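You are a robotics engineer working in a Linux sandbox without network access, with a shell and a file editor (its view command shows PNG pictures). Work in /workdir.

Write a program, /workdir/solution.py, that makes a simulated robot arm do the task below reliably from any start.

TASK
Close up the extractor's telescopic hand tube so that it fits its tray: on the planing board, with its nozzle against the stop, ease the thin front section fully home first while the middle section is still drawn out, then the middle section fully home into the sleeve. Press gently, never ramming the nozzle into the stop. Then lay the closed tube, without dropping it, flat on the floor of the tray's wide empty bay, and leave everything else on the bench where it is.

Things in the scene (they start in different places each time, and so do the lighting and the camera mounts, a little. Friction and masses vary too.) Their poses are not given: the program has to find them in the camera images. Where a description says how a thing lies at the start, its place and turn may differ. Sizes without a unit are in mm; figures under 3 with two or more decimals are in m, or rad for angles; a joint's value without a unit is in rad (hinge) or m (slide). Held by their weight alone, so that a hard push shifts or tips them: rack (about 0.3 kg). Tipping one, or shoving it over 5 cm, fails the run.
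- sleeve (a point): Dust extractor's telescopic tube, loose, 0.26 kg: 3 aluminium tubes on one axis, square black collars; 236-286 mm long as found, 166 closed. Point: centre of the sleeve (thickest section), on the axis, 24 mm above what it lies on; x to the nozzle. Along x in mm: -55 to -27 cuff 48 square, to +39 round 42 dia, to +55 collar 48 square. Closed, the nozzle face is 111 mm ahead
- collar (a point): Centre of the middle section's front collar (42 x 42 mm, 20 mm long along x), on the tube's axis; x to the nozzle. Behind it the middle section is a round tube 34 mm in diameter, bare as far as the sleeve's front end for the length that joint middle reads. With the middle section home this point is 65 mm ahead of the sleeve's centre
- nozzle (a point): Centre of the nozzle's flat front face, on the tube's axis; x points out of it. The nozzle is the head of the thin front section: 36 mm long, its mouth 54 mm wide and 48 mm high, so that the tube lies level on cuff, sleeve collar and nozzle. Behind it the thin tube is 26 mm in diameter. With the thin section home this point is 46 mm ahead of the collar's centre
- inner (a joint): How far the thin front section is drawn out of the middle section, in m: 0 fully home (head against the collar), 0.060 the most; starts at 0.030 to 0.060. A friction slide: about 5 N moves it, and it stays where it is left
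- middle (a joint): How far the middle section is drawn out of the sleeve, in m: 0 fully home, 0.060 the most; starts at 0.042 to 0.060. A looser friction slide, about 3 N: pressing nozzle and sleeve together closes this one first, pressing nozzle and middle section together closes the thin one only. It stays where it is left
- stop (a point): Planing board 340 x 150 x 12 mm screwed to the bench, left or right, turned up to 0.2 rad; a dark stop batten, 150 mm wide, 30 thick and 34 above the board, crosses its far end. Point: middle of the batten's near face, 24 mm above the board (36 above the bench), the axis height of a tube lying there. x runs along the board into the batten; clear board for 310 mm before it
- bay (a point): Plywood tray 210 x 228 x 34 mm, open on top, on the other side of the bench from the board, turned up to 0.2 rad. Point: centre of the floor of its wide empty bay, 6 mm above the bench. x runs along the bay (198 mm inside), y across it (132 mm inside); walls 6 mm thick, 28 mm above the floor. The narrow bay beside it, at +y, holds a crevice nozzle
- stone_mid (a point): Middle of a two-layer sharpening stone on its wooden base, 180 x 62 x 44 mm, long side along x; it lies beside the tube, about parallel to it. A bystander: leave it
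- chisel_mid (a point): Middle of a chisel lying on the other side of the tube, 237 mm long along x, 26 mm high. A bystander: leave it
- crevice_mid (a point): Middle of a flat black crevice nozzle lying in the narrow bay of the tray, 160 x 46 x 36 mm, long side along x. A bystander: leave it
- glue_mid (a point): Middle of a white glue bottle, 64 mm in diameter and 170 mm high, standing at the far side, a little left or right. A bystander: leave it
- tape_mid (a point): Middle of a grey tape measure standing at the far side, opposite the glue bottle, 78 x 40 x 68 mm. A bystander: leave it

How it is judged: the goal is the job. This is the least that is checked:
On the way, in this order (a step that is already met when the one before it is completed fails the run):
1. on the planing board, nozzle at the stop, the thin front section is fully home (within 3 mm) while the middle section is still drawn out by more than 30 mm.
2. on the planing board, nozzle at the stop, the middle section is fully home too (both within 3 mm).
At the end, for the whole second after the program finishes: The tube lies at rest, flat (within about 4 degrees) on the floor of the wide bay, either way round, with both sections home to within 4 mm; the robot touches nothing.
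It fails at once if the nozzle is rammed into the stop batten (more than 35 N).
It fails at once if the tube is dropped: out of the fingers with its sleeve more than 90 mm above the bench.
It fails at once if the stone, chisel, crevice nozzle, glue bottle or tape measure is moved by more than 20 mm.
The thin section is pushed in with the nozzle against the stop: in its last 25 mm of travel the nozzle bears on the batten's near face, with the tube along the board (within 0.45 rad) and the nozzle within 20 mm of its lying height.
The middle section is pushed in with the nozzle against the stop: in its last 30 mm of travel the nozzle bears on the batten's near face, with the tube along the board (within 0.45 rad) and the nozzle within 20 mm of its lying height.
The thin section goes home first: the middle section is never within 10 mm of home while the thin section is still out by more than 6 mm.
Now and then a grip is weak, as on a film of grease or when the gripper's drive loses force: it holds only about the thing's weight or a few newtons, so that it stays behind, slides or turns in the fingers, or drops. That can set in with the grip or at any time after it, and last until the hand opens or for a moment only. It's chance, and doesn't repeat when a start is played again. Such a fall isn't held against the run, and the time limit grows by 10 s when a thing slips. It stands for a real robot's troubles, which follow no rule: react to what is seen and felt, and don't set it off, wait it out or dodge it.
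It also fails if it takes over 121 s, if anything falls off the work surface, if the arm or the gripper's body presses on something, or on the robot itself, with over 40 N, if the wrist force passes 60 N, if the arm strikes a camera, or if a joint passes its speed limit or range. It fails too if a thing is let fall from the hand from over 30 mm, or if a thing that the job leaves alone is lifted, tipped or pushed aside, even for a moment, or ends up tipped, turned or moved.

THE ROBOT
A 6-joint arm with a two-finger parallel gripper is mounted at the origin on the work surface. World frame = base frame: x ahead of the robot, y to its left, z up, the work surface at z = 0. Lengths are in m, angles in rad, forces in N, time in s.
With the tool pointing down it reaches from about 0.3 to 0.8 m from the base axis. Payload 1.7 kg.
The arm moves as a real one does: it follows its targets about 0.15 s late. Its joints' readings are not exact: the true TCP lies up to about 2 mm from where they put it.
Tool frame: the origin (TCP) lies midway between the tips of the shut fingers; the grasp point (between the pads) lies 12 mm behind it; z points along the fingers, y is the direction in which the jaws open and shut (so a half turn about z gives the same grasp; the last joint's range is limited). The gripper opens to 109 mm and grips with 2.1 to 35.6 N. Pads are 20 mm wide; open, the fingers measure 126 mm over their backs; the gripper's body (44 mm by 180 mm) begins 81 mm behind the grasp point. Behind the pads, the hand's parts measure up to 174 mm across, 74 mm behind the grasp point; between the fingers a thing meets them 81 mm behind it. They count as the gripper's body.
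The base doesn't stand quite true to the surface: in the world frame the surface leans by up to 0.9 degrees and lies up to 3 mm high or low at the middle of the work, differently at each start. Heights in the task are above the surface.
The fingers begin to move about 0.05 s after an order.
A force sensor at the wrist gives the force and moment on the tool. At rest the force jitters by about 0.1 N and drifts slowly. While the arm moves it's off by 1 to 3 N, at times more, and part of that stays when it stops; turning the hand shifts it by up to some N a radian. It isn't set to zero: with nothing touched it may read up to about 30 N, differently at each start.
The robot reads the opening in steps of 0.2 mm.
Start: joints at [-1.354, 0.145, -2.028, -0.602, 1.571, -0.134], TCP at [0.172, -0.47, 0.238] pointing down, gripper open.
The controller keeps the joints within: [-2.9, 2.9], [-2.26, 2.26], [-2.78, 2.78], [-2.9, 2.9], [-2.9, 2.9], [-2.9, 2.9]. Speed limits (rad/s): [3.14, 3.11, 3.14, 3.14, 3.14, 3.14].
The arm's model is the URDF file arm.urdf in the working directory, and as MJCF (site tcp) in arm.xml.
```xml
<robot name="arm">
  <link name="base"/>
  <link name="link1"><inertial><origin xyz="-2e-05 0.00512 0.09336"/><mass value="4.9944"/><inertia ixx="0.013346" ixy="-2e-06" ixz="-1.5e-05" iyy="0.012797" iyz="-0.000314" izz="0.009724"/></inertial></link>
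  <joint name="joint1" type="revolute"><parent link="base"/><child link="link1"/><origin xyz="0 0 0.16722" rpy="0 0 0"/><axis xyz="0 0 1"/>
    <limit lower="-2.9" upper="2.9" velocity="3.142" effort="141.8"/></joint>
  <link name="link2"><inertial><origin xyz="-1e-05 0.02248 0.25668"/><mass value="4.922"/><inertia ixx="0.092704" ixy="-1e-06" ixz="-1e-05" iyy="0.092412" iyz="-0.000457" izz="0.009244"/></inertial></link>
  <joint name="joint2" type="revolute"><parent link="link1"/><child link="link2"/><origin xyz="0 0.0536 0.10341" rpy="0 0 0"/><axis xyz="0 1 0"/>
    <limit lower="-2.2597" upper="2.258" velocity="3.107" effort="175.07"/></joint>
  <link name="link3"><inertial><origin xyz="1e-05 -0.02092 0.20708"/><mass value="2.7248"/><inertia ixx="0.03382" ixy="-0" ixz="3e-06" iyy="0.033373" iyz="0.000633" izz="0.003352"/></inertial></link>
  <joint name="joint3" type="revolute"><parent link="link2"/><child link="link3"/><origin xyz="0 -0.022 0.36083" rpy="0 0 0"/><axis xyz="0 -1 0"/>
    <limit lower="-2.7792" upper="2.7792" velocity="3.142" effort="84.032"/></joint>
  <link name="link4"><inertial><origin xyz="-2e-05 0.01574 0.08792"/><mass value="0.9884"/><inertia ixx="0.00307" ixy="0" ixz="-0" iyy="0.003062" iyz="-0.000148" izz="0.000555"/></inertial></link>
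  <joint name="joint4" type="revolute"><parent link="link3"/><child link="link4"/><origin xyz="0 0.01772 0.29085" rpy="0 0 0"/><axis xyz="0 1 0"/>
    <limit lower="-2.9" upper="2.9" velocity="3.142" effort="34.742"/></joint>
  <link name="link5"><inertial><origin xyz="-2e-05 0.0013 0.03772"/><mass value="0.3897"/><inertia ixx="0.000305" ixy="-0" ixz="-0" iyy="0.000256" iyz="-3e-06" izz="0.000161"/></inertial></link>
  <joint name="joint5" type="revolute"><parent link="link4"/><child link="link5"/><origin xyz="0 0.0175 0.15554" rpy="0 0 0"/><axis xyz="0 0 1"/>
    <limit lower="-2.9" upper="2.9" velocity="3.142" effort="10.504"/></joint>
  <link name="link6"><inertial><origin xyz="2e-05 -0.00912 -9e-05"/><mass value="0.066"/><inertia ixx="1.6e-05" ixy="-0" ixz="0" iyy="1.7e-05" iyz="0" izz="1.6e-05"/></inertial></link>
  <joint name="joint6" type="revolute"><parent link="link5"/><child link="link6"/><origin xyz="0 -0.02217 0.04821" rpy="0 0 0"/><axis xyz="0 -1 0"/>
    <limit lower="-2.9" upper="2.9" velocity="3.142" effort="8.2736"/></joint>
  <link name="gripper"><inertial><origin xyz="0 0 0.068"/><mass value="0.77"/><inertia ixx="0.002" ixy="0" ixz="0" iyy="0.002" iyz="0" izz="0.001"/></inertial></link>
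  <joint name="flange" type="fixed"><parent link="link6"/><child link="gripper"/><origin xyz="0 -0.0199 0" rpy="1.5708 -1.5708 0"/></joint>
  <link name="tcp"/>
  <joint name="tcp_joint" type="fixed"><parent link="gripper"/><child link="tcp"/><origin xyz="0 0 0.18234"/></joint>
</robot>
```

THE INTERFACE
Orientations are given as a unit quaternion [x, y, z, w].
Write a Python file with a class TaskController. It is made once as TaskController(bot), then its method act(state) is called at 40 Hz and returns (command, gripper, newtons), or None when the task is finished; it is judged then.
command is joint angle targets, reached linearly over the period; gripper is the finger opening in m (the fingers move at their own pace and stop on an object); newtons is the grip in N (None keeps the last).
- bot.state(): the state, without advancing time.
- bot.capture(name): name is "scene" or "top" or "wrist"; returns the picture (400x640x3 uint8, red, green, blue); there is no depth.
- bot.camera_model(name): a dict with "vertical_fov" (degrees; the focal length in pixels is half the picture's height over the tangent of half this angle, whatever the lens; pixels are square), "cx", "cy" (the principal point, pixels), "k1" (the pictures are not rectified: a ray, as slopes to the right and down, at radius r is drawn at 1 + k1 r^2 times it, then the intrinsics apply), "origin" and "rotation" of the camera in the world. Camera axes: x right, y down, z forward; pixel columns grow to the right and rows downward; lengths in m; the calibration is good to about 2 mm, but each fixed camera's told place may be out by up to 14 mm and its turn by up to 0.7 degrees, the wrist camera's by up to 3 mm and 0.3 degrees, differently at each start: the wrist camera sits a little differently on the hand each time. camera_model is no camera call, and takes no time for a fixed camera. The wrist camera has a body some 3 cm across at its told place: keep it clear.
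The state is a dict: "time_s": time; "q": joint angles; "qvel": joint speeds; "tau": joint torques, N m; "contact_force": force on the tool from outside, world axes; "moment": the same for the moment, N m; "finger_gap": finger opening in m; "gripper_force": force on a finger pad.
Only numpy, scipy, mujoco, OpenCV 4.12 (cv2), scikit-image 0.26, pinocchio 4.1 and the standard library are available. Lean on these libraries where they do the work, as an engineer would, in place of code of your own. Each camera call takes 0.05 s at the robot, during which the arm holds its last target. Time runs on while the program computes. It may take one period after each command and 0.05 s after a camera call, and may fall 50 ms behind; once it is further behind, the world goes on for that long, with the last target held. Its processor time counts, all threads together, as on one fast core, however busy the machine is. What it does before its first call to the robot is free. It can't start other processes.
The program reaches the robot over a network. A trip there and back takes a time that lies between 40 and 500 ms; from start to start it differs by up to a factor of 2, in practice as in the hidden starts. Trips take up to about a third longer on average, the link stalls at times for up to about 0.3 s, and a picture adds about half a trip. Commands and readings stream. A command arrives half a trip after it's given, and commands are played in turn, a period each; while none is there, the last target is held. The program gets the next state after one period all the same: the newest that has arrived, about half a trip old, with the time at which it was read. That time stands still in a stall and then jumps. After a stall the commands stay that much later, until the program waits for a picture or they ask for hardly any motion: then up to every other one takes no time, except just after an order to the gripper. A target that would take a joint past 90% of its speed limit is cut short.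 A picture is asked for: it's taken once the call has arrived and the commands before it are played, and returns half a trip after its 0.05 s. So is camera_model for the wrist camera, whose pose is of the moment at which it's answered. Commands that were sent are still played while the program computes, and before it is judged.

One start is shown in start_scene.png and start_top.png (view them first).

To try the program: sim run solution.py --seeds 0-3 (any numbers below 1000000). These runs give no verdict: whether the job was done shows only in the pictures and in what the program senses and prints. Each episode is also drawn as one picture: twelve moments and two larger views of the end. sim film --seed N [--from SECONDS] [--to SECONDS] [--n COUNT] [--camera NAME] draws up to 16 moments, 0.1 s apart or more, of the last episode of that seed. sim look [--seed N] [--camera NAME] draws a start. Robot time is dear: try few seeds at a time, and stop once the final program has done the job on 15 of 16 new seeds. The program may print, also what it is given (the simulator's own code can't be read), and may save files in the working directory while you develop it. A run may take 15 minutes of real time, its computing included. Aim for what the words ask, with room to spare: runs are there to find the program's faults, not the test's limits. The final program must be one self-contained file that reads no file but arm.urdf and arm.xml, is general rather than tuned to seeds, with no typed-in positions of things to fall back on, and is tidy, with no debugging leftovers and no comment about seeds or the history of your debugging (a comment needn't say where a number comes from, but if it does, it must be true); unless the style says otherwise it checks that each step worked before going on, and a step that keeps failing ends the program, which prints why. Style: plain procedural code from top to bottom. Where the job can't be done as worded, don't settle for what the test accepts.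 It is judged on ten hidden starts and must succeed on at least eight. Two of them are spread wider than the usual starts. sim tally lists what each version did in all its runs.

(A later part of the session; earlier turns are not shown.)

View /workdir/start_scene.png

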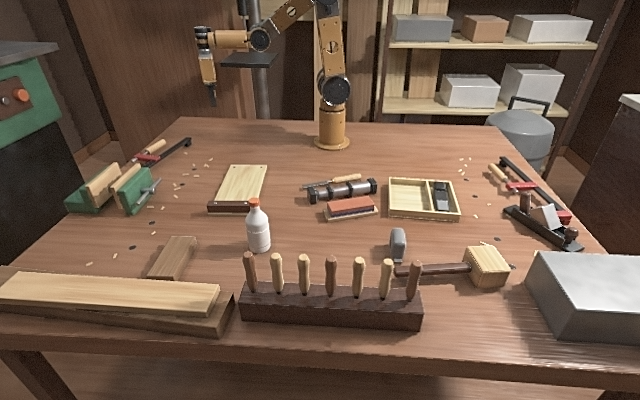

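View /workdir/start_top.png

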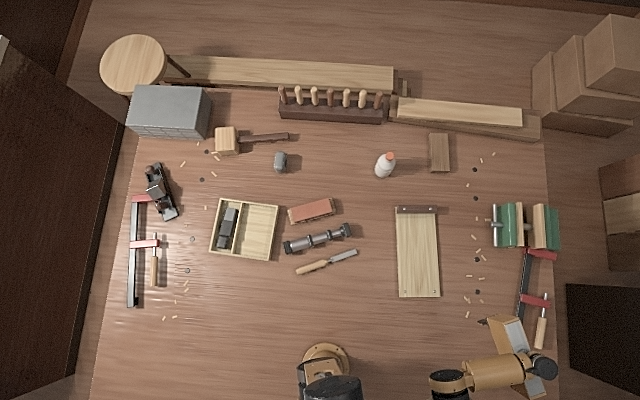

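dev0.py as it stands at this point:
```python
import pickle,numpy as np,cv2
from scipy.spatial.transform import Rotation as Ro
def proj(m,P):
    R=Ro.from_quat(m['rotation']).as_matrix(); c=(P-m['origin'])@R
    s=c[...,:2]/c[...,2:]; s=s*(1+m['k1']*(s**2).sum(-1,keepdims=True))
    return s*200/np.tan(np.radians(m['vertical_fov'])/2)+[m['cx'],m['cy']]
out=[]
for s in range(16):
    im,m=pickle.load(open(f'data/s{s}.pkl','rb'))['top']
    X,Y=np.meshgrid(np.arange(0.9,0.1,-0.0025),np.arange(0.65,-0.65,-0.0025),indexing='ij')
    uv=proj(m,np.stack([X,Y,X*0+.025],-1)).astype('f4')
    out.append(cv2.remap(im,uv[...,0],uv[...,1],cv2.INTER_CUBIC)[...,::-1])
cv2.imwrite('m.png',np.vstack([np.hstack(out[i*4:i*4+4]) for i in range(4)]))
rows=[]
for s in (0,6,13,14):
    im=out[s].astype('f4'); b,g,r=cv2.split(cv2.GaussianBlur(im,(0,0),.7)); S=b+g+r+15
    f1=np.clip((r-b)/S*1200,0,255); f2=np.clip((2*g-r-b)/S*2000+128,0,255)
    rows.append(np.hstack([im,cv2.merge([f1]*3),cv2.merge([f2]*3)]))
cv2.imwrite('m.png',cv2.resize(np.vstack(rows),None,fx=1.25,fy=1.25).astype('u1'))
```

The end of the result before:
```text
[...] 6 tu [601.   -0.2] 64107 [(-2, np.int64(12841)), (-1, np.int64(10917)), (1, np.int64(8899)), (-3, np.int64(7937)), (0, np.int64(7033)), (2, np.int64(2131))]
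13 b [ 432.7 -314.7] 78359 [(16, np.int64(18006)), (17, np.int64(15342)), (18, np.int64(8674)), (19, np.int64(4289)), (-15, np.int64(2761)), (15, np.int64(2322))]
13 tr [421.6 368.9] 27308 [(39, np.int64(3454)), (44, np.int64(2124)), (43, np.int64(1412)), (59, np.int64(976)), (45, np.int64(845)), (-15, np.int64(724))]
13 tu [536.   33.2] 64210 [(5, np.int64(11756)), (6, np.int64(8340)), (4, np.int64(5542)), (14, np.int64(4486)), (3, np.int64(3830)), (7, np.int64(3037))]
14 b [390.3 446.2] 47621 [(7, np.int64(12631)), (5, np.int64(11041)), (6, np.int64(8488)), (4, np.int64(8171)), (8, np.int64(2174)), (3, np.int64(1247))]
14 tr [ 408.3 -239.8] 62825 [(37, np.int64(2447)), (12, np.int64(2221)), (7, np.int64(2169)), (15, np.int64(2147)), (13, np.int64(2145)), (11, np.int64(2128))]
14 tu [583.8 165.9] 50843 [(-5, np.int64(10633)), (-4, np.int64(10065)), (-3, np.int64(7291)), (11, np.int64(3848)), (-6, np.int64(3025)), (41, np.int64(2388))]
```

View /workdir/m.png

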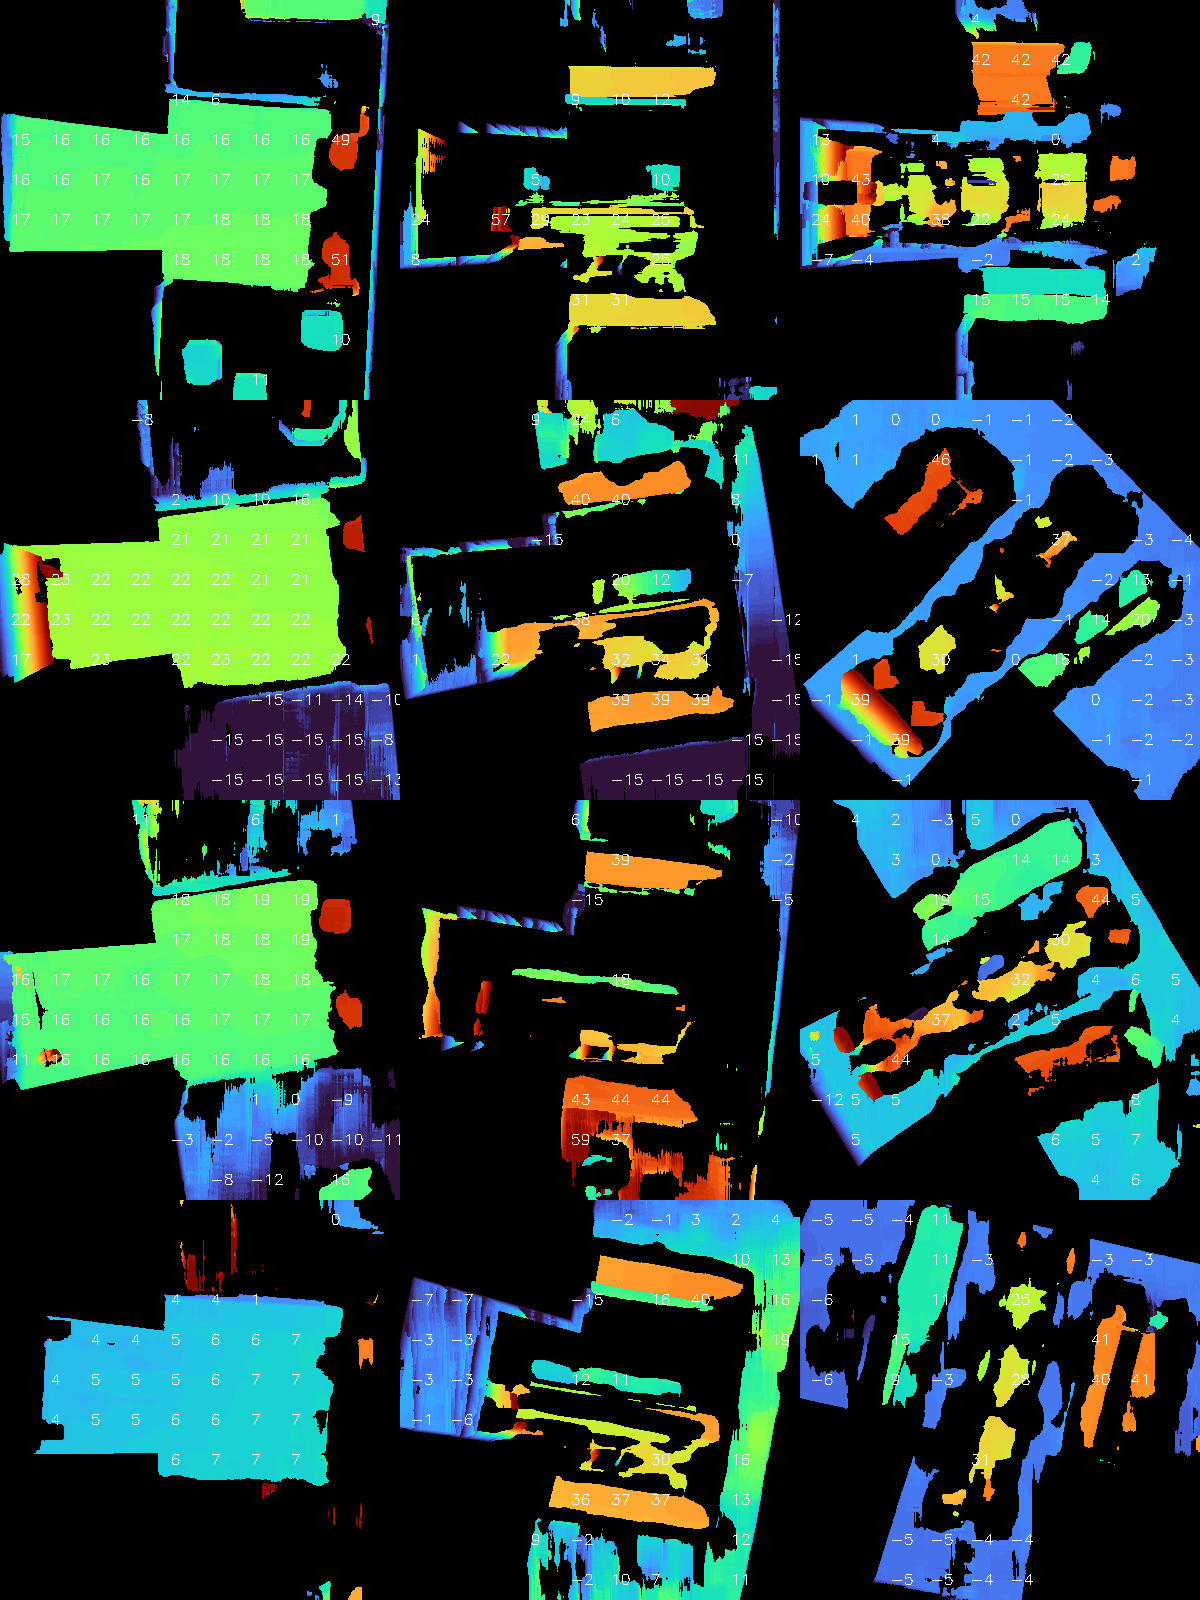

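```bash
cd /workdir; cat > solution.py <<'E'
"""Close the extractor's telescopic tube against the planing stop and lay it in its tray.

The job is a loop: look at the tube, do the step its state calls for, let go, look again.
Whatever moves the robot is a generator that yields once per control period.

A thing's pose is [x, y, z, heading, pitch, middle, inner]; the last two are how far the
tube's sections are drawn out, and 0 for other things. A hand pose is [x, y, z, yaw, pitch]
of the grasp point, with yaw pointing to the side the wrist camera sits on.
Lengths are in m, except in the outlines of things, which are in mm.
"""
from collections import Counter
from types import SimpleNamespace

import cv2
import mujoco
import numpy as np
from scipy.optimize import least_squares
from scipy.spatial.transform import Rotation

cv2.setNumThreads(1)

PERIOD = 0.025
OPEN = 0.109
PAD_DEPTH = 0.012       # from the TCP back to the grasp point
WRIST_RANGE = 2.85      # of the last joint
LOOK_HEIGHT = 0.26      # of the grasp point, to see the whole tube
CLOSE_LOOK = 0.10       # of the grasp point above the tube, to see the sleeve large
LIFT = 0.059            # of the carried tube: enough to clear the stone, the batten and the tray
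FIRM_GRIP = 35.0
LIGHT_GRIP = 10.0       # the pads slide before the arm can press hard
TUBE_WEIGHT = 2.55
TRIES = 4

UP = np.array([0.0, 0.0, 1.0])
AHEAD = np.array([1.0, 0.0, 0.0])
MODEL = mujoco.MjModel.from_xml_path("arm.xml")
DATA = mujoco.MjData(MODEL)


class Failure(Exception):
    """The job cannot go on."""


# ---------------------------------------------------------------- geometry

def wrap(angle):
    return (angle + np.pi) % (2 * np.pi) - np.pi


def axes(pose):
    """The rotation matrix of a pose's heading and pitch."""
    c, s, cp, sp = np.cos(pose[3]), np.sin(pose[3]), np.cos(pose[4]), np.sin(pose[4])
    return np.array([[c * cp, -s, c * sp], [s * cp, c, s * sp], [-sp, 0, cp]])


def point_on(pose, x, y=0.0, z=0.0):
    return pose[:3] + axes(pose) @ [x, y, z]


def seen_from(pose, point):
    return axes(pose).T @ (point - pose[:3])


def nozzle_reach(tube):
    """From the sleeve's centre to the nozzle's face."""
    return 0.111 + tube[5] + tube[6]


def forward(q):
    """The grasp point and the tool's rotation matrix."""
    DATA.qpos[:] = q
    mujoco.mj_kinematics(MODEL, DATA)
    rotation = DATA.site_xmat[0].reshape(3, 3).copy()
    return DATA.site_xpos[0] - PAD_DEPTH * rotation[:, 2], rotation


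def inverse(hand, q):
    """The joint angles near q that give a hand pose."""
    goal = axes(hand) * [1, -1, -1]
    jacobian = np.zeros((6, 6))
    for _ in range(60):
        point, rotation = forward(q)
        error = np.concatenate([hand[:3] - point, cv2.Rodrigues(goal @ rotation.T)[0].ravel()])
        if abs(error).max() < 2e-5:
            if np.all(abs(q) < MODEL.jnt_range[:, 1]):
                return q
            break
        mujoco.mj_comPos(MODEL, DATA)
        mujoco.mj_jac(MODEL, DATA, jacobian[:3], jacobian[3:], point, MODEL.site_bodyid[0])
        step = jacobian.T @ np.linalg.solve(jacobian @ jacobian.T + 1e-5 * np.eye(6), error)
        q = q + step / max(1, abs(step).max() / 0.3)
    raise Failure(f"the arm cannot reach {np.round(hand, 3)}")


def neutral_yaw(point):
    """The hand's yaw over a point when the last joint is at zero."""
    return np.arctan2(point[1], point[0]) - np.arcsin(0.0668 / np.hypot(point[0], point[1]))


def hand_at(point, yaw, pitch=0.0):
    """A hand pose, its yaw wound so that the last joint turns least."""
    neutral = neutral_yaw(point)
    return np.array([*point, neutral + wrap(yaw - neutral), pitch])


# ---------------------------------------------------------------- vision

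LIGHT, WARM, PALE = range(3)

# How the cues change on the way out across each kind of edge.
INTO_WOOD = (1.0, 4.0, 0.0)
INTO_METAL = (1.0, 0.0, 0.0)
INTO_PALE = (0.15, 0.0, 20.0)
OFF_PALE = (-0.15, 0.0, -20.0)


def colour_cues(picture):
    """Log brightness; warmth (low on black and metal); paleness (high on board and tray)."""
    r, g, b = cv2.split(cv2.GaussianBlur(picture.astype(np.float32), (0, 0), 0.7))
    total = r + g + b + 15
    return cv2.merge([np.log(total), (r - b) / total, (2 * g - r - b) / total])


def project(view, points):
    cam = view.camera
    local = (points - cam["origin"]) @ view.rotation
    slope = local[..., :2] / np.maximum(local[..., 2:], 0.01)
    slope = slope * (1 + cam["k1"] * (slope ** 2).sum(-1, keepdims=True))
    return slope * 200 / np.tan(np.radians(cam["vertical_fov"]) / 2) + [cam["cx"], cam["cy"]]


def sample(view, pixels):
    pixels = pixels.astype(np.float32)
    return cv2.remap(view.cues, pixels[..., 0], pixels[..., 1], cv2.INTER_LINEAR,
                     borderMode=cv2.BORDER_REPLICATE)


def in_sight(pixels):
    """Which pixels of a wrist picture the open hand leaves free."""
    col, row = pixels[..., 0], pixels[..., 1]
    return (abs(col - 320) < 314) & (row > 5) & (row < 372) & ((row < 236) | (abs(col - 328) < 120))


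def sweep(view, centre, reach, cell, headings, score):
    """The best (score, pose) on a level plan of the picture around centre.

    score is given band(cue, x0, x1, y0, y1): a cue's mean over a rectangle of the thing's
    outline, for every place at once.
    """
    n, margin = int(reach / cell), int(0.2 / cell)
    ticks = np.arange(-n - margin, n + margin + 1) * cell
    x, y = np.meshgrid(ticks, ticks)
    plan = sample(view, project(view, np.stack([x, y, 0 * x], -1) + centre))
    size = 2 * n + 1
    found = []
    for heading in headings:
        turn = cv2.getRotationMatrix2D((n + margin, n + margin), np.degrees(heading), 1)
        turned = cv2.warpAffine(plan, turn, x.shape, borderMode=cv2.BORDER_REPLICATE)
        sums = [cv2.integral(cue, sdepth=cv2.CV_32F) for cue in cv2.split(turned)]

        def band(cue, *limits):
            a, b, c, d = (margin + int(round(limit / 1000 / cell + 0.5)) for limit in limits)
            strip = sums[cue][d:d + size] - sums[cue][c:c + size]
            return (strip[:, b:b + size] - strip[:, a:a + size]) / ((b - a) * (d - c))

        scores = score(band)
        row, col = np.unravel_index(scores.argmax(), scores.shape)
        pose = np.array([*centre, heading, 0, 0, 0])
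        pose[:3] = point_on(pose, (col - n) * cell, (row - n) * cell)
        found.append((scores[row, col], pose))
    return max(found, key=lambda entry: entry[0])


def all_of(terms):
    """A score that is high only where every term is."""
    return np.min(terms, 0) + np.mean(terms, 0)


def panel_score(band, x, y):
    """A pale rectangle of half sizes x and y on the darker bench."""
    return all_of([band(PALE, -x, 16 - x, -y, y) - band(PALE, -x - 16, -x, -y, y),
                   band(PALE, x - 16, x, -y, y) - band(PALE, x, x + 16, -y, y),
                   band(PALE, -x, x, -y, 16 - y) - band(PALE, -x, x, -y - 16, -y),
                   band(PALE, -x, x, y - 16, y) - band(PALE, -x, x, y, y + 16)])


def sleeve_score(band):
    """Metal between a black cuff and a black collar, at the rear end of a colourless bar."""
    metal = band(LIGHT, -23, 35, -12, 12)
    bar = band(WARM, -50, 106, -10, 10)
    beside = np.minimum(band(WARM, -50, 106, 30, 44), band(WARM, -50, 106, -44, -30))
    return all_of([metal - band(LIGHT, -53, -30, -18, 18), metal - band(LIGHT, 41, 53, -18, 18),
                   8 * (beside - bar), 8 * (band(WARM, -76, -60, -14, 14) - bar)])


def read_sections(view, sleeve):
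    """Match the black and metal stretches along the tube: its (score, pose) with the sections."""
    x = np.arange(-130, 290)
    strip = np.stack(np.broadcast_arrays(x[:, None], np.arange(-9, 10, 3), 19), -1) / 1000
    pixels = project(view, strip @ axes(sleeve).T + sleeve[:3])
    light, warm, _ = sample(view, pixels).mean(1).T
    metal, black = np.median(light[abs(x - 6) < 25]), np.median(light[abs(x + 41) < 10])
    bright = np.clip(4 * (light - black) / max(metal - black, 0.2) - 2, -1, 1)
    wood = np.clip((warm - 0.085) / 0.04, -1, 1)
    sums = [np.r_[0, np.cumsum((sign * bright - 2 * wood) * in_sight(pixels[:, 3]))] for sign in (-1, 1)]
    shift, middle, inner = np.meshgrid(np.arange(-10, 11, 2), np.arange(0, 63, 2), np.arange(0, 63, 2))
    bounds = [-55, -27, 39, 55, 55 + middle, 75 + middle, 75 + middle + inner, 111 + middle + inner]
    bounds = [bound + shift - x[0] for bound in bounds]
    scores = sum(sums[k % 2][bounds[k + 1]] - sums[k % 2][bounds[k]] for k in range(7))
    best = np.unravel_index(scores.argmax(), scores.shape)
    place = point_on(sleeve, shift[best] / 1000)
    return scores[best], np.array([*place, *sleeve[3:5], middle[best] / 1000, inner[best] / 1000])


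def face_edges(outward, along, face, low, high, radius, cue, section=0):
    """Edge probes along one upright face of a block with rounded corners.

    Each probe holds the face's profile; its outermost point in a picture is the outline.
    """
    outward = np.array([*outward, 0.0])
    tangent = abs(outward[[1, 0, 2]])
    arc = np.linspace(0, np.pi / 2, 4)
    out = np.tile(face - radius * (1 - np.cos(arc)), 2)
    up = np.r_[high - radius * (1 - np.sin(arc)), low + radius * (1 - np.sin(arc))]
    profile = np.outer(out, outward) + np.outer(up, UP)
    return [((profile + t * tangent) / 1000, outward, tangent, cue, section) for t in along]


def tube_edges(tube):
    edges = []
    blocks = [(-55, -27, 24, 24, 4, 0), (39, 55, 24, 24, 6, 0), (55, 75, 21, 21, 8, 1), (91, 111, 27, 24, 3, 2)]
    for rear, front, half_width, half_height, radius, section in blocks:
        along = np.linspace(rear + radius, front - radius, 4)
        for side in (-1, 1):
            edges += face_edges((0, side), along, half_width, -half_height, half_height, radius, INTO_WOOD, section)
    wide, narrow = np.linspace(-16, 16, 6), np.linspace(-5, 5, 4)
    edges += face_edges((-1, 0), wide, 55, -24, 24, 4, INTO_WOOD)
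    edges += face_edges((1, 0), wide, 111, -24, 24, 3, INTO_WOOD, 2)
    edges += face_edges((1, 0), narrow, -27, 17, 24, 4, INTO_METAL)
    edges += face_edges((-1, 0), narrow, -39, 15, 24, 6, INTO_METAL)
    if tube[5] > 0.006:
        edges += face_edges((1, 0), narrow, 55, 11, 24, 6, INTO_METAL)
        edges += face_edges((-1, 0), narrow, -55, 9, 21, 8, INTO_METAL, 1)
    if tube[6] > 0.006:
        edges += face_edges((1, 0), narrow, 75, 5, 21, 8, INTO_METAL, 1)
        edges += face_edges((-1, 0), narrow, -75, 13, 15, 0, INTO_METAL, 2)
    return edges


def board_edges():
    """The pale part of the board, about the point "stop"."""
    across = np.linspace(-65, 65, 14)
    edges = face_edges((-1, 0), across, 310, -36, -24, 0, OFF_PALE)
    edges += face_edges((-1, 0), across, 0, -24, 10, 0, INTO_PALE)
    for side in (-1, 1):
        edges += face_edges((0, side), np.linspace(-300, -25, 20), 75, -36, -24, 0, OFF_PALE)
    return edges


def tray_edges():
    """The tray's outside, about the point "bay"."""
    edges = []
    for side in (-1, 1):
        edges += face_edges((side, 0), np.linspace(-62, 146, 16), 105, -6, 28, 0, OFF_PALE)
        edges += face_edges((0, side), np.linspace(-95, 95, 16), 114 + 42 * side, -6, 28, 0, OFF_PALE)
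    return edges


def to_world(pose, points, section):
    drawn = np.array([0, pose[5], pose[5] + pose[6]])[section]
    return (points + drawn[..., None] * AHEAD) @ axes(pose).T + pose[:3]


def match_edges(view, edges, pose, reach):
    """Search the picture across each probe's outline, up to reach pixels either way."""
    profiles, outward, tangent, cue, section = (np.array(column) for column in zip(*edges))
    index = np.arange(len(edges))
    centre, onward, outside = (project(view, to_world(pose, profiles.mean(1) + 0.001 * step, section))
                               for step in (0, tangent, outward))
    normal = (onward - centre)[:, ::-1] * [1, -1]
    normal *= np.sign((normal * (outside - centre)).sum(1, keepdims=True))
    normal /= np.linalg.norm(normal, axis=1, keepdims=True)
    pixels = project(view, to_world(pose, profiles, section[:, None]))
    outermost = index, (pixels * normal[:, None]).sum(-1).argmax(1)
    points, pixels = profiles[outermost], pixels[outermost]

    offsets = np.arange(-reach - 1, reach + 1.1, 0.5)
    line = sample(view, pixels[:, None] + offsets[:, None] * normal[:, None])
    light = np.exp(line[..., LIGHT])
    line[..., LIGHT] = light / light.mean(1, keepdims=True)
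    line = (line * cue[:, None]).sum(-1)
    rise, offsets = line[:, 4:] - line[:, :-4], offsets[2:-2]
    peak = (rise * np.exp(-0.5 * (offsets / reach) ** 2)).argmax(1)
    weight = np.maximum(rise - 0.6 * rise[index, peak, None], 1e-9) * (abs(offsets - offsets[peak, None]) < 2)
    hits = pixels + (weight @ offsets / weight.sum(1))[:, None] * normal
    visible = in_sight(pixels)
    good = visible & (rise[index, peak] > 0.08)
    return SimpleNamespace(view=view, points=points[good], section=section[good], hits=hits[good],
                           normal=normal[good], visible=visible.sum())


def fit_edges(views, edges, guess, spread, reaches):
    """The pose that lays the edges on the wrist pictures, and the share of probes that agree."""
    def misses(pose):
        return np.concatenate([((project(m.view, to_world(pose, m.points, m.section)) - m.hits) * m.normal).sum(1)
                               for m in matches])

    pose = guess
    for reach in reaches:
        matches = [match_edges(view, edges, pose, reach) for view in views]
        pose = least_squares(lambda p: np.r_[misses(p), (p - guess) / spread], pose, loss="cauchy",
                             f_scale=max(0.7, reach / 5), x_scale=[1, 1, 1, 10, 10, 1, 1], max_nfev=12).x
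    return pose, (abs(misses(pose)) < 2).sum() / max(sum(m.visible for m in matches), 20)


def find_uprights(view, tube):
    """Where the glue bottle and the tape measure stand on the far side, from the top picture."""
    x, y = np.meshgrid(np.arange(0.6, 0.98, 0.004), np.arange(-0.42, 0.42, 0.004))

    def plan(height, size):
        cues = sample(view, project(view, np.stack([x, y, 0 * x + height], -1)))
        return cv2.blur(cues, (size, size))

    def spot(height, size):
        return plan(height, size) - plan(height, 35)

    body, cap = spot(0.07, 11), spot(0.168, 5)
    score = np.minimum(body[..., LIGHT] / 4, -body[..., WARM]) - body[..., WARM] + cap[..., WARM] - cap[..., PALE]
    bottle = np.array([x.flat[score.argmax()], y.flat[score.argmax()]])
    along, across, _ = np.moveaxis((np.stack([x, y, 0 * x], -1) - tube[:3]) @ axes(tube), -1, 0)
    on_tube = (abs(across) < 0.04) & (along > -0.07) & (along < nozzle_reach(tube) + 0.01)
    score = -spot(0.05, 11)[..., WARM] * ~on_tube * (np.hypot(x - bottle[0], y - bottle[1]) > 0.1)
    return bottle, np.array([x.flat[score.argmax()], y.flat[score.argmax()]])


# ---------------------------------------------------------------- motion

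def hold(seconds):
    for _ in range(round(seconds / PERIOD)):
        yield


def aim(robot, hand):
    robot.q = inverse(hand, robot.q)
    robot.hand = hand


def follow(robot, path, speed, turn_rate=1.1, stop_if=None):
    """Run smoothly along path(0..1) at a mean speed; False if stop_if cut it short."""
    hands = np.array([path(s) for s in np.linspace(0, 1, 13)])
    joints = [robot.q]
    for hand in hands[1:]:
        joints.append(inverse(hand, joints[-1]))
    length = np.linalg.norm(np.diff(hands[:, :3], axis=0), axis=1).sum()
    turn = abs(np.diff(joints, axis=0)).max() * 12
    steps = int(max(length / speed, turn / turn_rate, 0.3 + 1.5 * np.sqrt(length)) / PERIOD)
    for t in np.arange(1, steps + 1) / steps:
        if stop_if and stop_if():
            return False
        aim(robot, path(t ** 3 * (10 - 15 * t + 6 * t * t)))
        yield
    return True


def move(robot, goal, speed=0.4, stop_if=None):
    start = robot.hand
    return (yield from follow(robot, lambda s: start + s * (goal - start), speed, stop_if=stop_if))


def shifted(hand, offset):
    return hand + np.r_[offset, 0, 0]


def settle(robot):
    """Wait until the readings show the arm at its target; return the force read there."""
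    for _ in range(60):
        if abs(robot.state["q"] - robot.q).max() < 0.004 and abs(robot.state["qvel"]).max() < 0.02:
            break
        yield
    forces = []
    for _ in range(5):
        yield
        forces.append(robot.state["contact_force"])
    return np.mean(forces, 0)


def open_fingers(robot, gap):
    robot.gap, robot.grip = gap, LIGHT_GRIP
    for _ in range(120):
        if abs(robot.state["finger_gap"] - gap) < 0.003:
            return
        yield
    raise Failure("the fingers do not open")


def close_fingers(robot, width, newtons):
    """Close on something of a known width; True if that is what the fingers hold."""
    robot.gap, robot.grip = 0.0, newtons
    gaps = []
    for _ in range(100):
        yield
        if robot.fresh:
            gaps.append(robot.state["finger_gap"])
        if len(gaps) > 8 and gaps[-1] < width + 0.008 and gaps[-8] - gaps[-1] < 0.0005:
            break
    return abs(robot.state["finger_gap"] - width) < 0.005


def take_view(robot, name):
    picture = robot.bot.capture(name)
    camera = robot.bot.camera_model(name)
    return SimpleNamespace(cues=colour_cues(picture), camera=camera,
                           rotation=Rotation.from_quat(camera["rotation"]).as_matrix())


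def look_from(robot, hand):
    """Take a wrist picture from a hand pose, with the fingers open and out of the way."""
    robot.gap = OPEN
    yield from move(robot, hand)
    yield from open_fingers(robot, OPEN)
    yield from hold(0.4)
    return take_view(robot, "wrist")


def back_off(robot):
    """Let go, and rise until the fingers are above everything that lies on the bench."""
    yield from open_fingers(robot, min(OPEN, max(robot.state["finger_gap"] + 0.02, robot.gap)))
    yield from move(robot, shifted(robot.hand, 0.07 * axes(robot.hand)[:, 2]))


# ---------------------------------------------------------------- looking

def measure_fixture(robot, name, rough, score, offset, height, standpoint, edges):
    """Refine the board's or the tray's pose with the wrist camera."""
    for attempt in range(TRIES):
        place = point_on(rough, standpoint[0], 0.02 * attempt * (-1) ** attempt)
        view = yield from look_from(robot, hand_at([*place[:2], standpoint[1]], rough[3]))
        _, pose = sweep(view, rough[:3], 0.04, 0.003, rough[3] + np.arange(-0.09, 0.1, 0.03), score)
        pose[:3] = *point_on(pose, *offset)[:2], height
        pose, agreement = fit_edges([view], edges, pose, [0.05, 0.05, 0.01, 0.2, 0.002, 1, 1], (14, 7, 4, 3))
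        if agreement > 0.7 and abs(pose[2] - height) < 0.02:
            pose[4] = 0.0
            return pose
    raise Failure(f"the {name} cannot be measured with the wrist camera")


def spot_tube(view):
    """The tube's rough pose in a top picture."""
    score, tube = sweep(view, np.array([0.5, 0, 0.04]), 0.58, 0.004, np.arange(-np.pi, np.pi, 0.1), sleeve_score)
    if score < 0.4:
        raise Failure("the tube is nowhere to be seen")
    tube[2], tube[5:] = 0.024, 0.05
    return tube


def survey(robot):
    """Find everything in a top picture, then measure the board and the tray from close by."""
    view = take_view(robot, "top")
    headings = np.arange(-0.5, 0.51, 0.05)
    board_score, tray_score = (lambda band: panel_score(band, 155, 75)), (lambda band: panel_score(band, 105, 114))
    board_match, board = sweep(view, np.array([0.45, 0, 0.012]), 0.6, 0.004, headings, board_score)
    tray_match, tray = sweep(view, np.array([0.45, 0, 0.025]), 0.6, 0.004, headings, tray_score)
    if min(board_match, tray_match) < 0.008 or board[1] * tray[1] > 0:
        raise Failure("the board and the tray are not to be seen on either side of the bench")
    tube = spot_tube(view)
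    bottle, tape = find_uprights(view, tube)
    # Places to keep a carried tube away from: centre, radius, and how much it matters.
    keep_off = [(bottle, 0.085, 2000), (tape, 0.085, 2000), (point_on(tube, 0.08)[:2], 0.16, 2)]

    fixtures = [("board", board, board_score, (0.155, 0), 0.036, (0.065, 0.30), board_edges()),
                ("tray", tray, tray_score, (0, -0.042), 0.006, (0.0, 0.25), tray_edges())]
    poses = {}
    for fixture in sorted(fixtures, key=lambda entry: entry[1][1]):
        poses[fixture[0]] = yield from measure_fixture(robot, *fixture)
    return SimpleNamespace(stop=poses["board"], bay=poses["tray"], keep_off=keep_off), tube


def hand_over(tube, x, height):
    """A hand pose in line with the tube, the camera on the nozzle's side if the wrist allows."""
    twists = [wrap(tube[3] - neutral_yaw(point_on(tube, end))) for end in (-0.02, 0.13)]
    reverse = max(np.abs(twists)) > WRIST_RANGE - 0.1
    return hand_at(point_on(tube, x) + height * UP, tube[3] + np.pi * reverse)


def read_tube(view, guess):
    """The tube's pose in a wrist picture taken above guess, or None."""
    centre = point_on(guess, 0.03, 0, 0.015)
    score, sleeve = sweep(view, centre, 0.18, 0.003, guess[3] + np.arange(-np.pi, np.pi, np.pi / 36), sleeve_score)
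    if score < 0.3:
        return None
    sleeve[2] = guess[2]
    turned = np.array([*point_on(sleeve, 0.012), sleeve[3] + np.pi, 0, 0, 0])
    _, tube = max(read_sections(view, sleeve), read_sections(view, turned), key=lambda entry: entry[0])
    tube, agreement = fit_edges([view], tube_edges(tube), tube, [0.05, 0.05, 0.01, 0.2, 0.03, 0.02, 0.02], (9, 5, 3))
    return tube if agreement > 0.5 else None


def locate_tube(robot, guess):
    """Measure the tube from high up, where all of it shows, and again from close by."""
    for _ in range(TRIES):
        hand = hand_over(guess, (nozzle_reach(guess) - 0.055) / 2, 0)
        hand[2] = LOOK_HEIGHT
        far = yield from look_from(robot, hand)
        tube = read_tube(far, guess)
        if tube is None:
            yield from move(robot, robot.parked)
            guess = spot_tube(take_view(robot, "top"))
            continue
        guess = tube
        ends = project(far, np.array([point_on(tube, x, 0, 0.024) for x in (-0.055, nozzle_reach(tube))]))
        if not in_sight(ends).all() or abs(np.sin(tube[3] - hand[3])) > 0.3:
            continue
        near = yield from look_from(robot, hand_over(tube, 0.03, CLOSE_LOOK))
        tube, agreement = fit_edges([far, near], tube_edges(tube), tube,
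                                    [0.05, 0.05, 0.02, 0.2, 0.03, 0.02, 0.02], (14, 7, 4, 3))
        if agreement > 0.5:
            tube[4] *= abs(tube[4]) > 0.06
            return tube
    raise Failure("the tube cannot be measured with the wrist camera")


# ---------------------------------------------------------------- handling

def grasp(robot, tube, x, width, newtons):
    """Grip the tube x ahead of the sleeve's centre; True if the fingers hold it."""
    hand = hand_over(tube, x, 0)
    hand[4] = tube[4] * np.cos(hand[3] - tube[3])
    robot.gap = width + 0.024
    yield from move(robot, shifted(hand, 0.065 * axes(hand)[:, 2]))
    yield from open_fingers(robot, robot.gap)
    yield from move(robot, hand, 0.07)
    robot.empty_force = yield from settle(robot)
    return (yield from close_fingers(robot, width, newtons))


def plan_carry(start, goal, tube_in_hand, keep_off):
    """A level, curved path for the held tube that stays in reach and clear of tall things."""
    def curve(via, delay):
        def path(s):
            s = np.asarray(s)[..., None]
            place = (1 - s) ** 2 * start[:3] + 2 * s * (1 - s) * via + s ** 2 * goal[:3]
            late = np.clip((s - delay) / (1 - delay), 0, 1)
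            turned = late * late * (3 - 2 * late) if delay else s
            return np.concatenate([place, start[3:] + turned * (goal[3:] - start[3:])], -1)
        return path

    outline = np.r_[np.linspace(*tube_in_hand, 9), 0.065j, -0.065j]

    def cost(path):
        hands = path(np.linspace(0, 1, 30))
        centres = hands[:, 0] + 1j * hands[:, 1]
        swept = centres[:, None] + outline * np.exp(1j * hands[:, 3:4])
        total = abs(np.diff(centres)).sum() + 0.1 * abs(np.diff(hands[:, 3])).max() * 30
        total += 2000 * (np.maximum(0.37 - abs(centres), 0) ** 2).sum()
        for place, radius, weight in keep_off:
            total += weight * (np.maximum(radius + 0.027 - abs(swept - complex(*place)).min(1), 0) ** 2).sum()
        return total

    middle = (start[:3] + goal[:3]) / 2
    vias = [middle + [dx, dy, 0] for dx in np.arange(-0.3, 0.11, 0.05) for dy in np.arange(-0.2, 0.21, 0.1)]
    return min((curve(via, delay) for via in vias for delay in (0, 0.3)), key=cost)


def set_down(robot, height):
    """Lower the held tube until it rests, which is expected with the hand at a given height."""
    yield from move(robot, np.r_[robot.hand[:2], height + 0.008, robot.hand[3:]], 0.07)
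    airborne = yield from settle(robot)
    while robot.state["contact_force"][2] - airborne[2] < TUBE_WEIGHT + 1.5 and robot.hand[2] > height - 0.009:
        robot.grip = LIGHT_GRIP
        if robot.fresh:
            aim(robot, shifted(robot.hand, -0.006 * PERIOD * UP))
        yield
    aim(robot, np.r_[robot.hand[:2], forward(robot.state["q"])[0][2] + 0.0005, robot.hand[3:]])


def carry(robot, bench, tube, target, either_way):
    """Pick the tube up and lay it at a target pose. Returns where it should now be."""
    x, width = (0.074, 0.034) if tube[5] > 0.036 else (0.014, 0.042)
    if not (yield from grasp(robot, tube, x, width, FIRM_GRIP)):
        print("the fingers missed the tube")
        return tube
    facing = np.sign(np.cos(robot.hand[3] - tube[3]))

    def held_pose():
        pose = np.r_[robot.hand[:3], robot.hand[3] + np.pi * (facing < 0), 0, tube[5:]]
        pose[:3] = point_on(pose, -x)
        return pose

    def lost():
        return robot.state["finger_gap"] < width - 0.005

    turn = wrap(target[3] - tube[3])
    if either_way and abs(turn) > np.pi / 2:
        target = np.r_[point_on(target, nozzle_reach(tube) - 0.055), target[3] + np.pi, target[4:]]
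    goal = hand_at(point_on(target, x), target[3] + np.pi * (facing < 0))
    neutral = neutral_yaw(goal)
    goal[3] = neutral + np.clip(goal[3] - neutral, 0.05 - WRIST_RANGE, WRIST_RANGE - 0.05)

    lifted = np.r_[robot.hand[:2], max(robot.hand[2] + 0.03, min(robot.hand[2], 0.03) + LIFT), robot.hand[3], 0]
    above = np.r_[goal[:2], lifted[2], goal[3:]]
    ends = facing * (np.array([-0.055, nozzle_reach(tube)]) - x)
    path = plan_carry(lifted, above, ends, bench.keep_off)
    yield from move(robot, lifted, 0.06, lost)
    yield from settle(robot)
    take_view(robot, "wrist")
    if lost():
        print("the tube slipped out on lifting")
        return tube
    if not (yield from follow(robot, path, 0.22, 0.9, lost)):
        print("the tube slipped out on the way")
        pose = held_pose()
        pose[2] = 0.03
        return pose
    yield from set_down(robot, goal[2])
    return held_pose()


def press_home(robot, stop, tube, section):
    """Slide the tube against the stop until one section ("inner" or "middle") is home.

    The hand holds the section behind the one that slides. It holds it lightly, so the pads
    slip along the bare tube before the nozzle can be pressed hard.
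    Returns where the tube should now be, and whether the end of the travel was felt.
    """
    x, width, joint = (0.053 + tube[5] / 2, 0.034, 6) if section == "inner" else (0.010, 0.042, 5)
    tube = np.r_[tube[:4], 0, tube[5:]]
    if not (yield from grasp(robot, tube, x, width, LIGHT_GRIP)):
        print("the fingers missed the tube")
        return tube, False
    along = axes(stop)[:, 0]
    start = robot.hand
    turn = wrap(stop[3] - tube[3])
    gap = -seen_from(stop, start[:3])[0] - (nozzle_reach(tube) - x)
    home = gap + tube[joint]
    travel, rise, speed, felt = 0.0, 0.0, 0.0, False
    while travel < home + 0.007 and not felt:
        force = robot.state["contact_force"] - robot.empty_force
        felt = -force @ along > 13
        if robot.fresh:
            speed = min(speed + 0.05 * PERIOD, np.clip(2 * (home - 0.005 - travel), 0.004, 0.018))
            travel += speed * PERIOD
            rise += np.clip(0.00015 * force[2], -0.0005, 0.001) * PERIOD
            aim(robot, start + np.r_[travel * along + rise * UP, turn * min(travel / 0.008, 1), 0])
        yield
    aim(robot, np.r_[forward(robot.state["q"])[0] - 0.0005 * along, robot.hand[3:]])
    pressed = np.r_[tube[:3] + home * along, stop[3], 0, tube[5:]]
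    pressed[joint] = 0.0
    return pressed, felt


# ---------------------------------------------------------------- the job

def lies_on_board(tube, stop):
    """Flat on the board and in line with it, the nozzle close to the batten."""
    x, y, z = seen_from(stop, point_on(tube, nozzle_reach(tube)))
    return -0.06 < x < 0.008 and abs(y) < 0.035 and abs(z) < 0.012 and abs(wrap(tube[3] - stop[3])) < 0.12


def lies_in_bay(tube, bay):
    ends = np.array([seen_from(bay, point_on(tube, x, 0, -0.024)) for x in (-0.055, nozzle_reach(tube))])
    return np.all(abs(ends) < [0.103, 0.05, 0.012])


def job(robot):
    bench, guess = yield from survey(robot)
    tries = Counter()
    while True:
        tube = yield from locate_tube(robot, guess)
        middle, inner = tube[5:]
        closed = max(middle, inner) < 0.003
        if closed and lies_in_bay(tube, bench.bay):
            print("done: the closed tube lies in the bay")
            return
        if closed:
            step = "lay the tube in the bay"
        elif not lies_on_board(tube, bench.stop):
            step = "lay the tube on the board"
        else:
            step = "inner" if inner >= 0.003 else "middle"
        tries[step] += 1
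        if tries[step] > TRIES:
            raise Failure(f"step '{step}' failed {TRIES} times")
        if closed:
            target = np.r_[point_on(bench.bay, -0.028, 0, 0.024), bench.bay[3:]]
            guess = yield from carry(robot, bench, tube, target, True)
        elif step in ("inner", "middle"):
            guess, felt = yield from press_home(robot, bench.stop, tube, step)
        else:
            target = np.r_[point_on(bench.stop, -0.016 - nozzle_reach(tube)), bench.stop[3:]]
            guess = yield from carry(robot, bench, tube, target, False)
        yield from back_off(robot)


class TaskController:
    def __init__(self, bot):
        state = bot.state()
        point, rotation = forward(state["q"])
        hand = hand_at(point, np.arctan2(rotation[1, 0], rotation[0, 0]))
        self.robot = SimpleNamespace(bot=bot, state=state, fresh=True, q=np.array(state["q"]), hand=hand,
                                     parked=hand, gap=OPEN, grip=LIGHT_GRIP)
        self.job = job(self.robot)

    def act(self, state):
        robot = self.robot
        robot.fresh = state["time_s"] > robot.state["time_s"]
        robot.state = state
        try:
            next(self.job)
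        except StopIteration:
            return None
        except Failure as reason:
            print(f"stopped: {reason}")
            return None
        return robot.q, robot.gap, robot.grip
E
cat > devtail.py <<'E'

import pickle, os
np.set_printoptions(precision=1,suppress=True,linewidth=170)
LOG=dict(st=[],views=[],ev=[]); _R=[None]
def _t(): return _R[0].state['time_s']
def _wrap(name,show=True):
    f=globals()[name]
    def g(*a,**k):
        t0=_t(); LOG['ev'].append((name,len(LOG['st']),'in'))
        r=yield from f(*a,**k)
        LOG['ev'].append((name,len(LOG['st']),'out'))
        rr=r[0] if isinstance(r,tuple) and name!='survey' else r
        if show: print('%5.1f-%5.1f'%(t0,_t()),name,rr*1000 if isinstance(rr,np.ndarray) else '', r[1] if name=='press_home' else '', 'touch dz %.1f'%((a[0].hand[2]-a[1])*1e3) if name=='set_down' else '', LOG.pop('ag','') if name in('locate_tube','measure_fixture') else '')
        return r
    globals()[name]=g
for n in ('measure_fixture','locate_tube','press_home','set_down'): _wrap(n)
for n in ('grasp','carry','back_off','follow'): _wrap(n,False)
_fe=fit_edges
def fit_edges(*a):
    p,q=_fe(*a); LOG.setdefault('ag',[]).append('%.2f z%.0f p%.0f m%.1f i%.1f'%(q,p[2]*1e3,p[4]*1e3,p[5]*1e3,p[6]*1e3)); return p,q
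_cc=colour_cues; _last=[None]
def colour_cues(p): _last[0]=p; return _cc(p)
_tv=take_view
def take_view(robot,name):
    v=_tv(robot,name); LOG['views'].append((name,_t(),_last[0],v.camera,robot.hand)); return v
_TC=TaskController
class TaskController(_TC):
    def act(self,st):
        _R[0]=self.robot
        r=_TC.act(self,st); ro=self.robot
        LOG['st'].append(np.r_[st['time_s'],st['contact_force'],st['moment'],st['finger_gap'],st['gripper_force'],forward(st['q'])[0],ro.hand,ro.grip])
        if r is None or (st['time_s']>118 and not LOG.get('saved')):
            LOG['saved']=1
            n='data/r_%08d.pkl'%(LOG['views'][0][3]['origin'][0]*1e8); pickle.dump(LOG,open(n,'wb')); print(n)
        return r
E
cat > run.sh <<'E'
#!/bin/bash
cat solution.py devtail.py $2 > dev.py
sim run dev.py --seeds $1 > last.txt 2>&1; cat last.txt
awk '/^seed [0-9]+:/{s=$2; sub(":","",s)} /data\/r_/{system("mv "$1" data/run"s".pkl")}' last.txt
E
chmod +x run.sh
cat > dev6.py <<'E'
from solution import *
import pickle
out=[]
for s in range(16):
    im,m=pickle.load(open(f'data/s{s}.pkl','rb'))['top']
    v=SimpleNamespace(cues=colour_cues(im),camera=m,rotation=Rotation.from_quat(m['rotation']).as_matrix())
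    sc,_=sweep(v, np.array([0.5, 0, 0.04]), 0.58, 0.004, np.arange(-np.pi, np.pi, 0.1), sleeve_score)
    t=spot_tube(v); b,tp=find_uprights(v,t); print(s,sc,t[:4].round(2),b.round(2),tp.round(2))
    im=im[...,::-1].copy(); P=lambda p:tuple(project(v,np.array(p)).round().astype(int).tolist())
    cv2.circle(im,P([*b,.08]),9,(0,0,255)); cv2.circle(im,P([*tp,.04]),9,(255,0,0)); cv2.arrowedLine(im,P(t[:3]),P(point_on(t,.1)),(0,255,0))
    out.append(im[100:300,180:480])
cv2.imwrite('m.png',np.vstack([np.hstack(out[i*4:i*4+4]) for i in range(4)]))
E
python3 dev6.py
```

View /workdir/m.png

```text
0 2.062633 [ 0.44 -0.01  0.02  0.66] [0.81 0.21] [ 0.76 -0.16]
1 1.7966981 [ 0.6   0.03  0.02 -1.64] [0.98 0.16] [ 0.77 -0.21]
2 2.2385526 [ 0.7   0.08  0.02 -3.14] [0.8  0.19] [ 0.78 -0.23]
3 1.3318199 [ 0.47  0.07  0.02 -1.74] [0.79 0.17] [ 0.73 -0.24]
4 1.7732878 [ 0.48 -0.03  0.02  0.86] [ 0.73 -0.17] [0.74 0.18]
5 1.9060973 [0.54 0.07 0.02 2.56] [0.88 0.21] [ 0.75 -0.21]
6 1.4642925 [ 0.59  0.71  0.02 -2.44] [ 0.75 -0.2 ] [0.7  0.26]
7 1.8695914 [ 0.61  0.17  0.02 -2.44] [0.78 0.22] [ 0.77 -0.16]
8 1.5281737 [ 0.49 -0.09  0.02  1.86] [ 0.74 -0.24] [0.71 0.18]
9 1.6778915 [ 0.72  0.09  0.02 -2.54] [0.9  0.22] [ 0.74 -0.22]
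10 1.4130957 [ 0.68 -0.17  0.02  2.26] [ 0.8  -0.21] [0.74 0.19]
11 1.9076984 [ 0.44 -0.15  0.02  0.16] [0.69 0.17] [ 0.78 -0.16]
12 1.9007592 [ 0.6   0.13  0.02 -3.14] [0.98 0.06] [ 0.78 -0.19]
13 1.7294949 [ 0.48  0.06  0.02 -0.54] [0.79 0.18] [ 0.72 -0.2 ]
14 1.7017186 [ 0.57  0.23  0.02 -1.34] [0.87 0.15] [ 0.78 -0.16]
15 1.5105052 [ 0.47  0.19  0.02 -0.94] [ 0.74 -0.16] [0.74 0.18]
```

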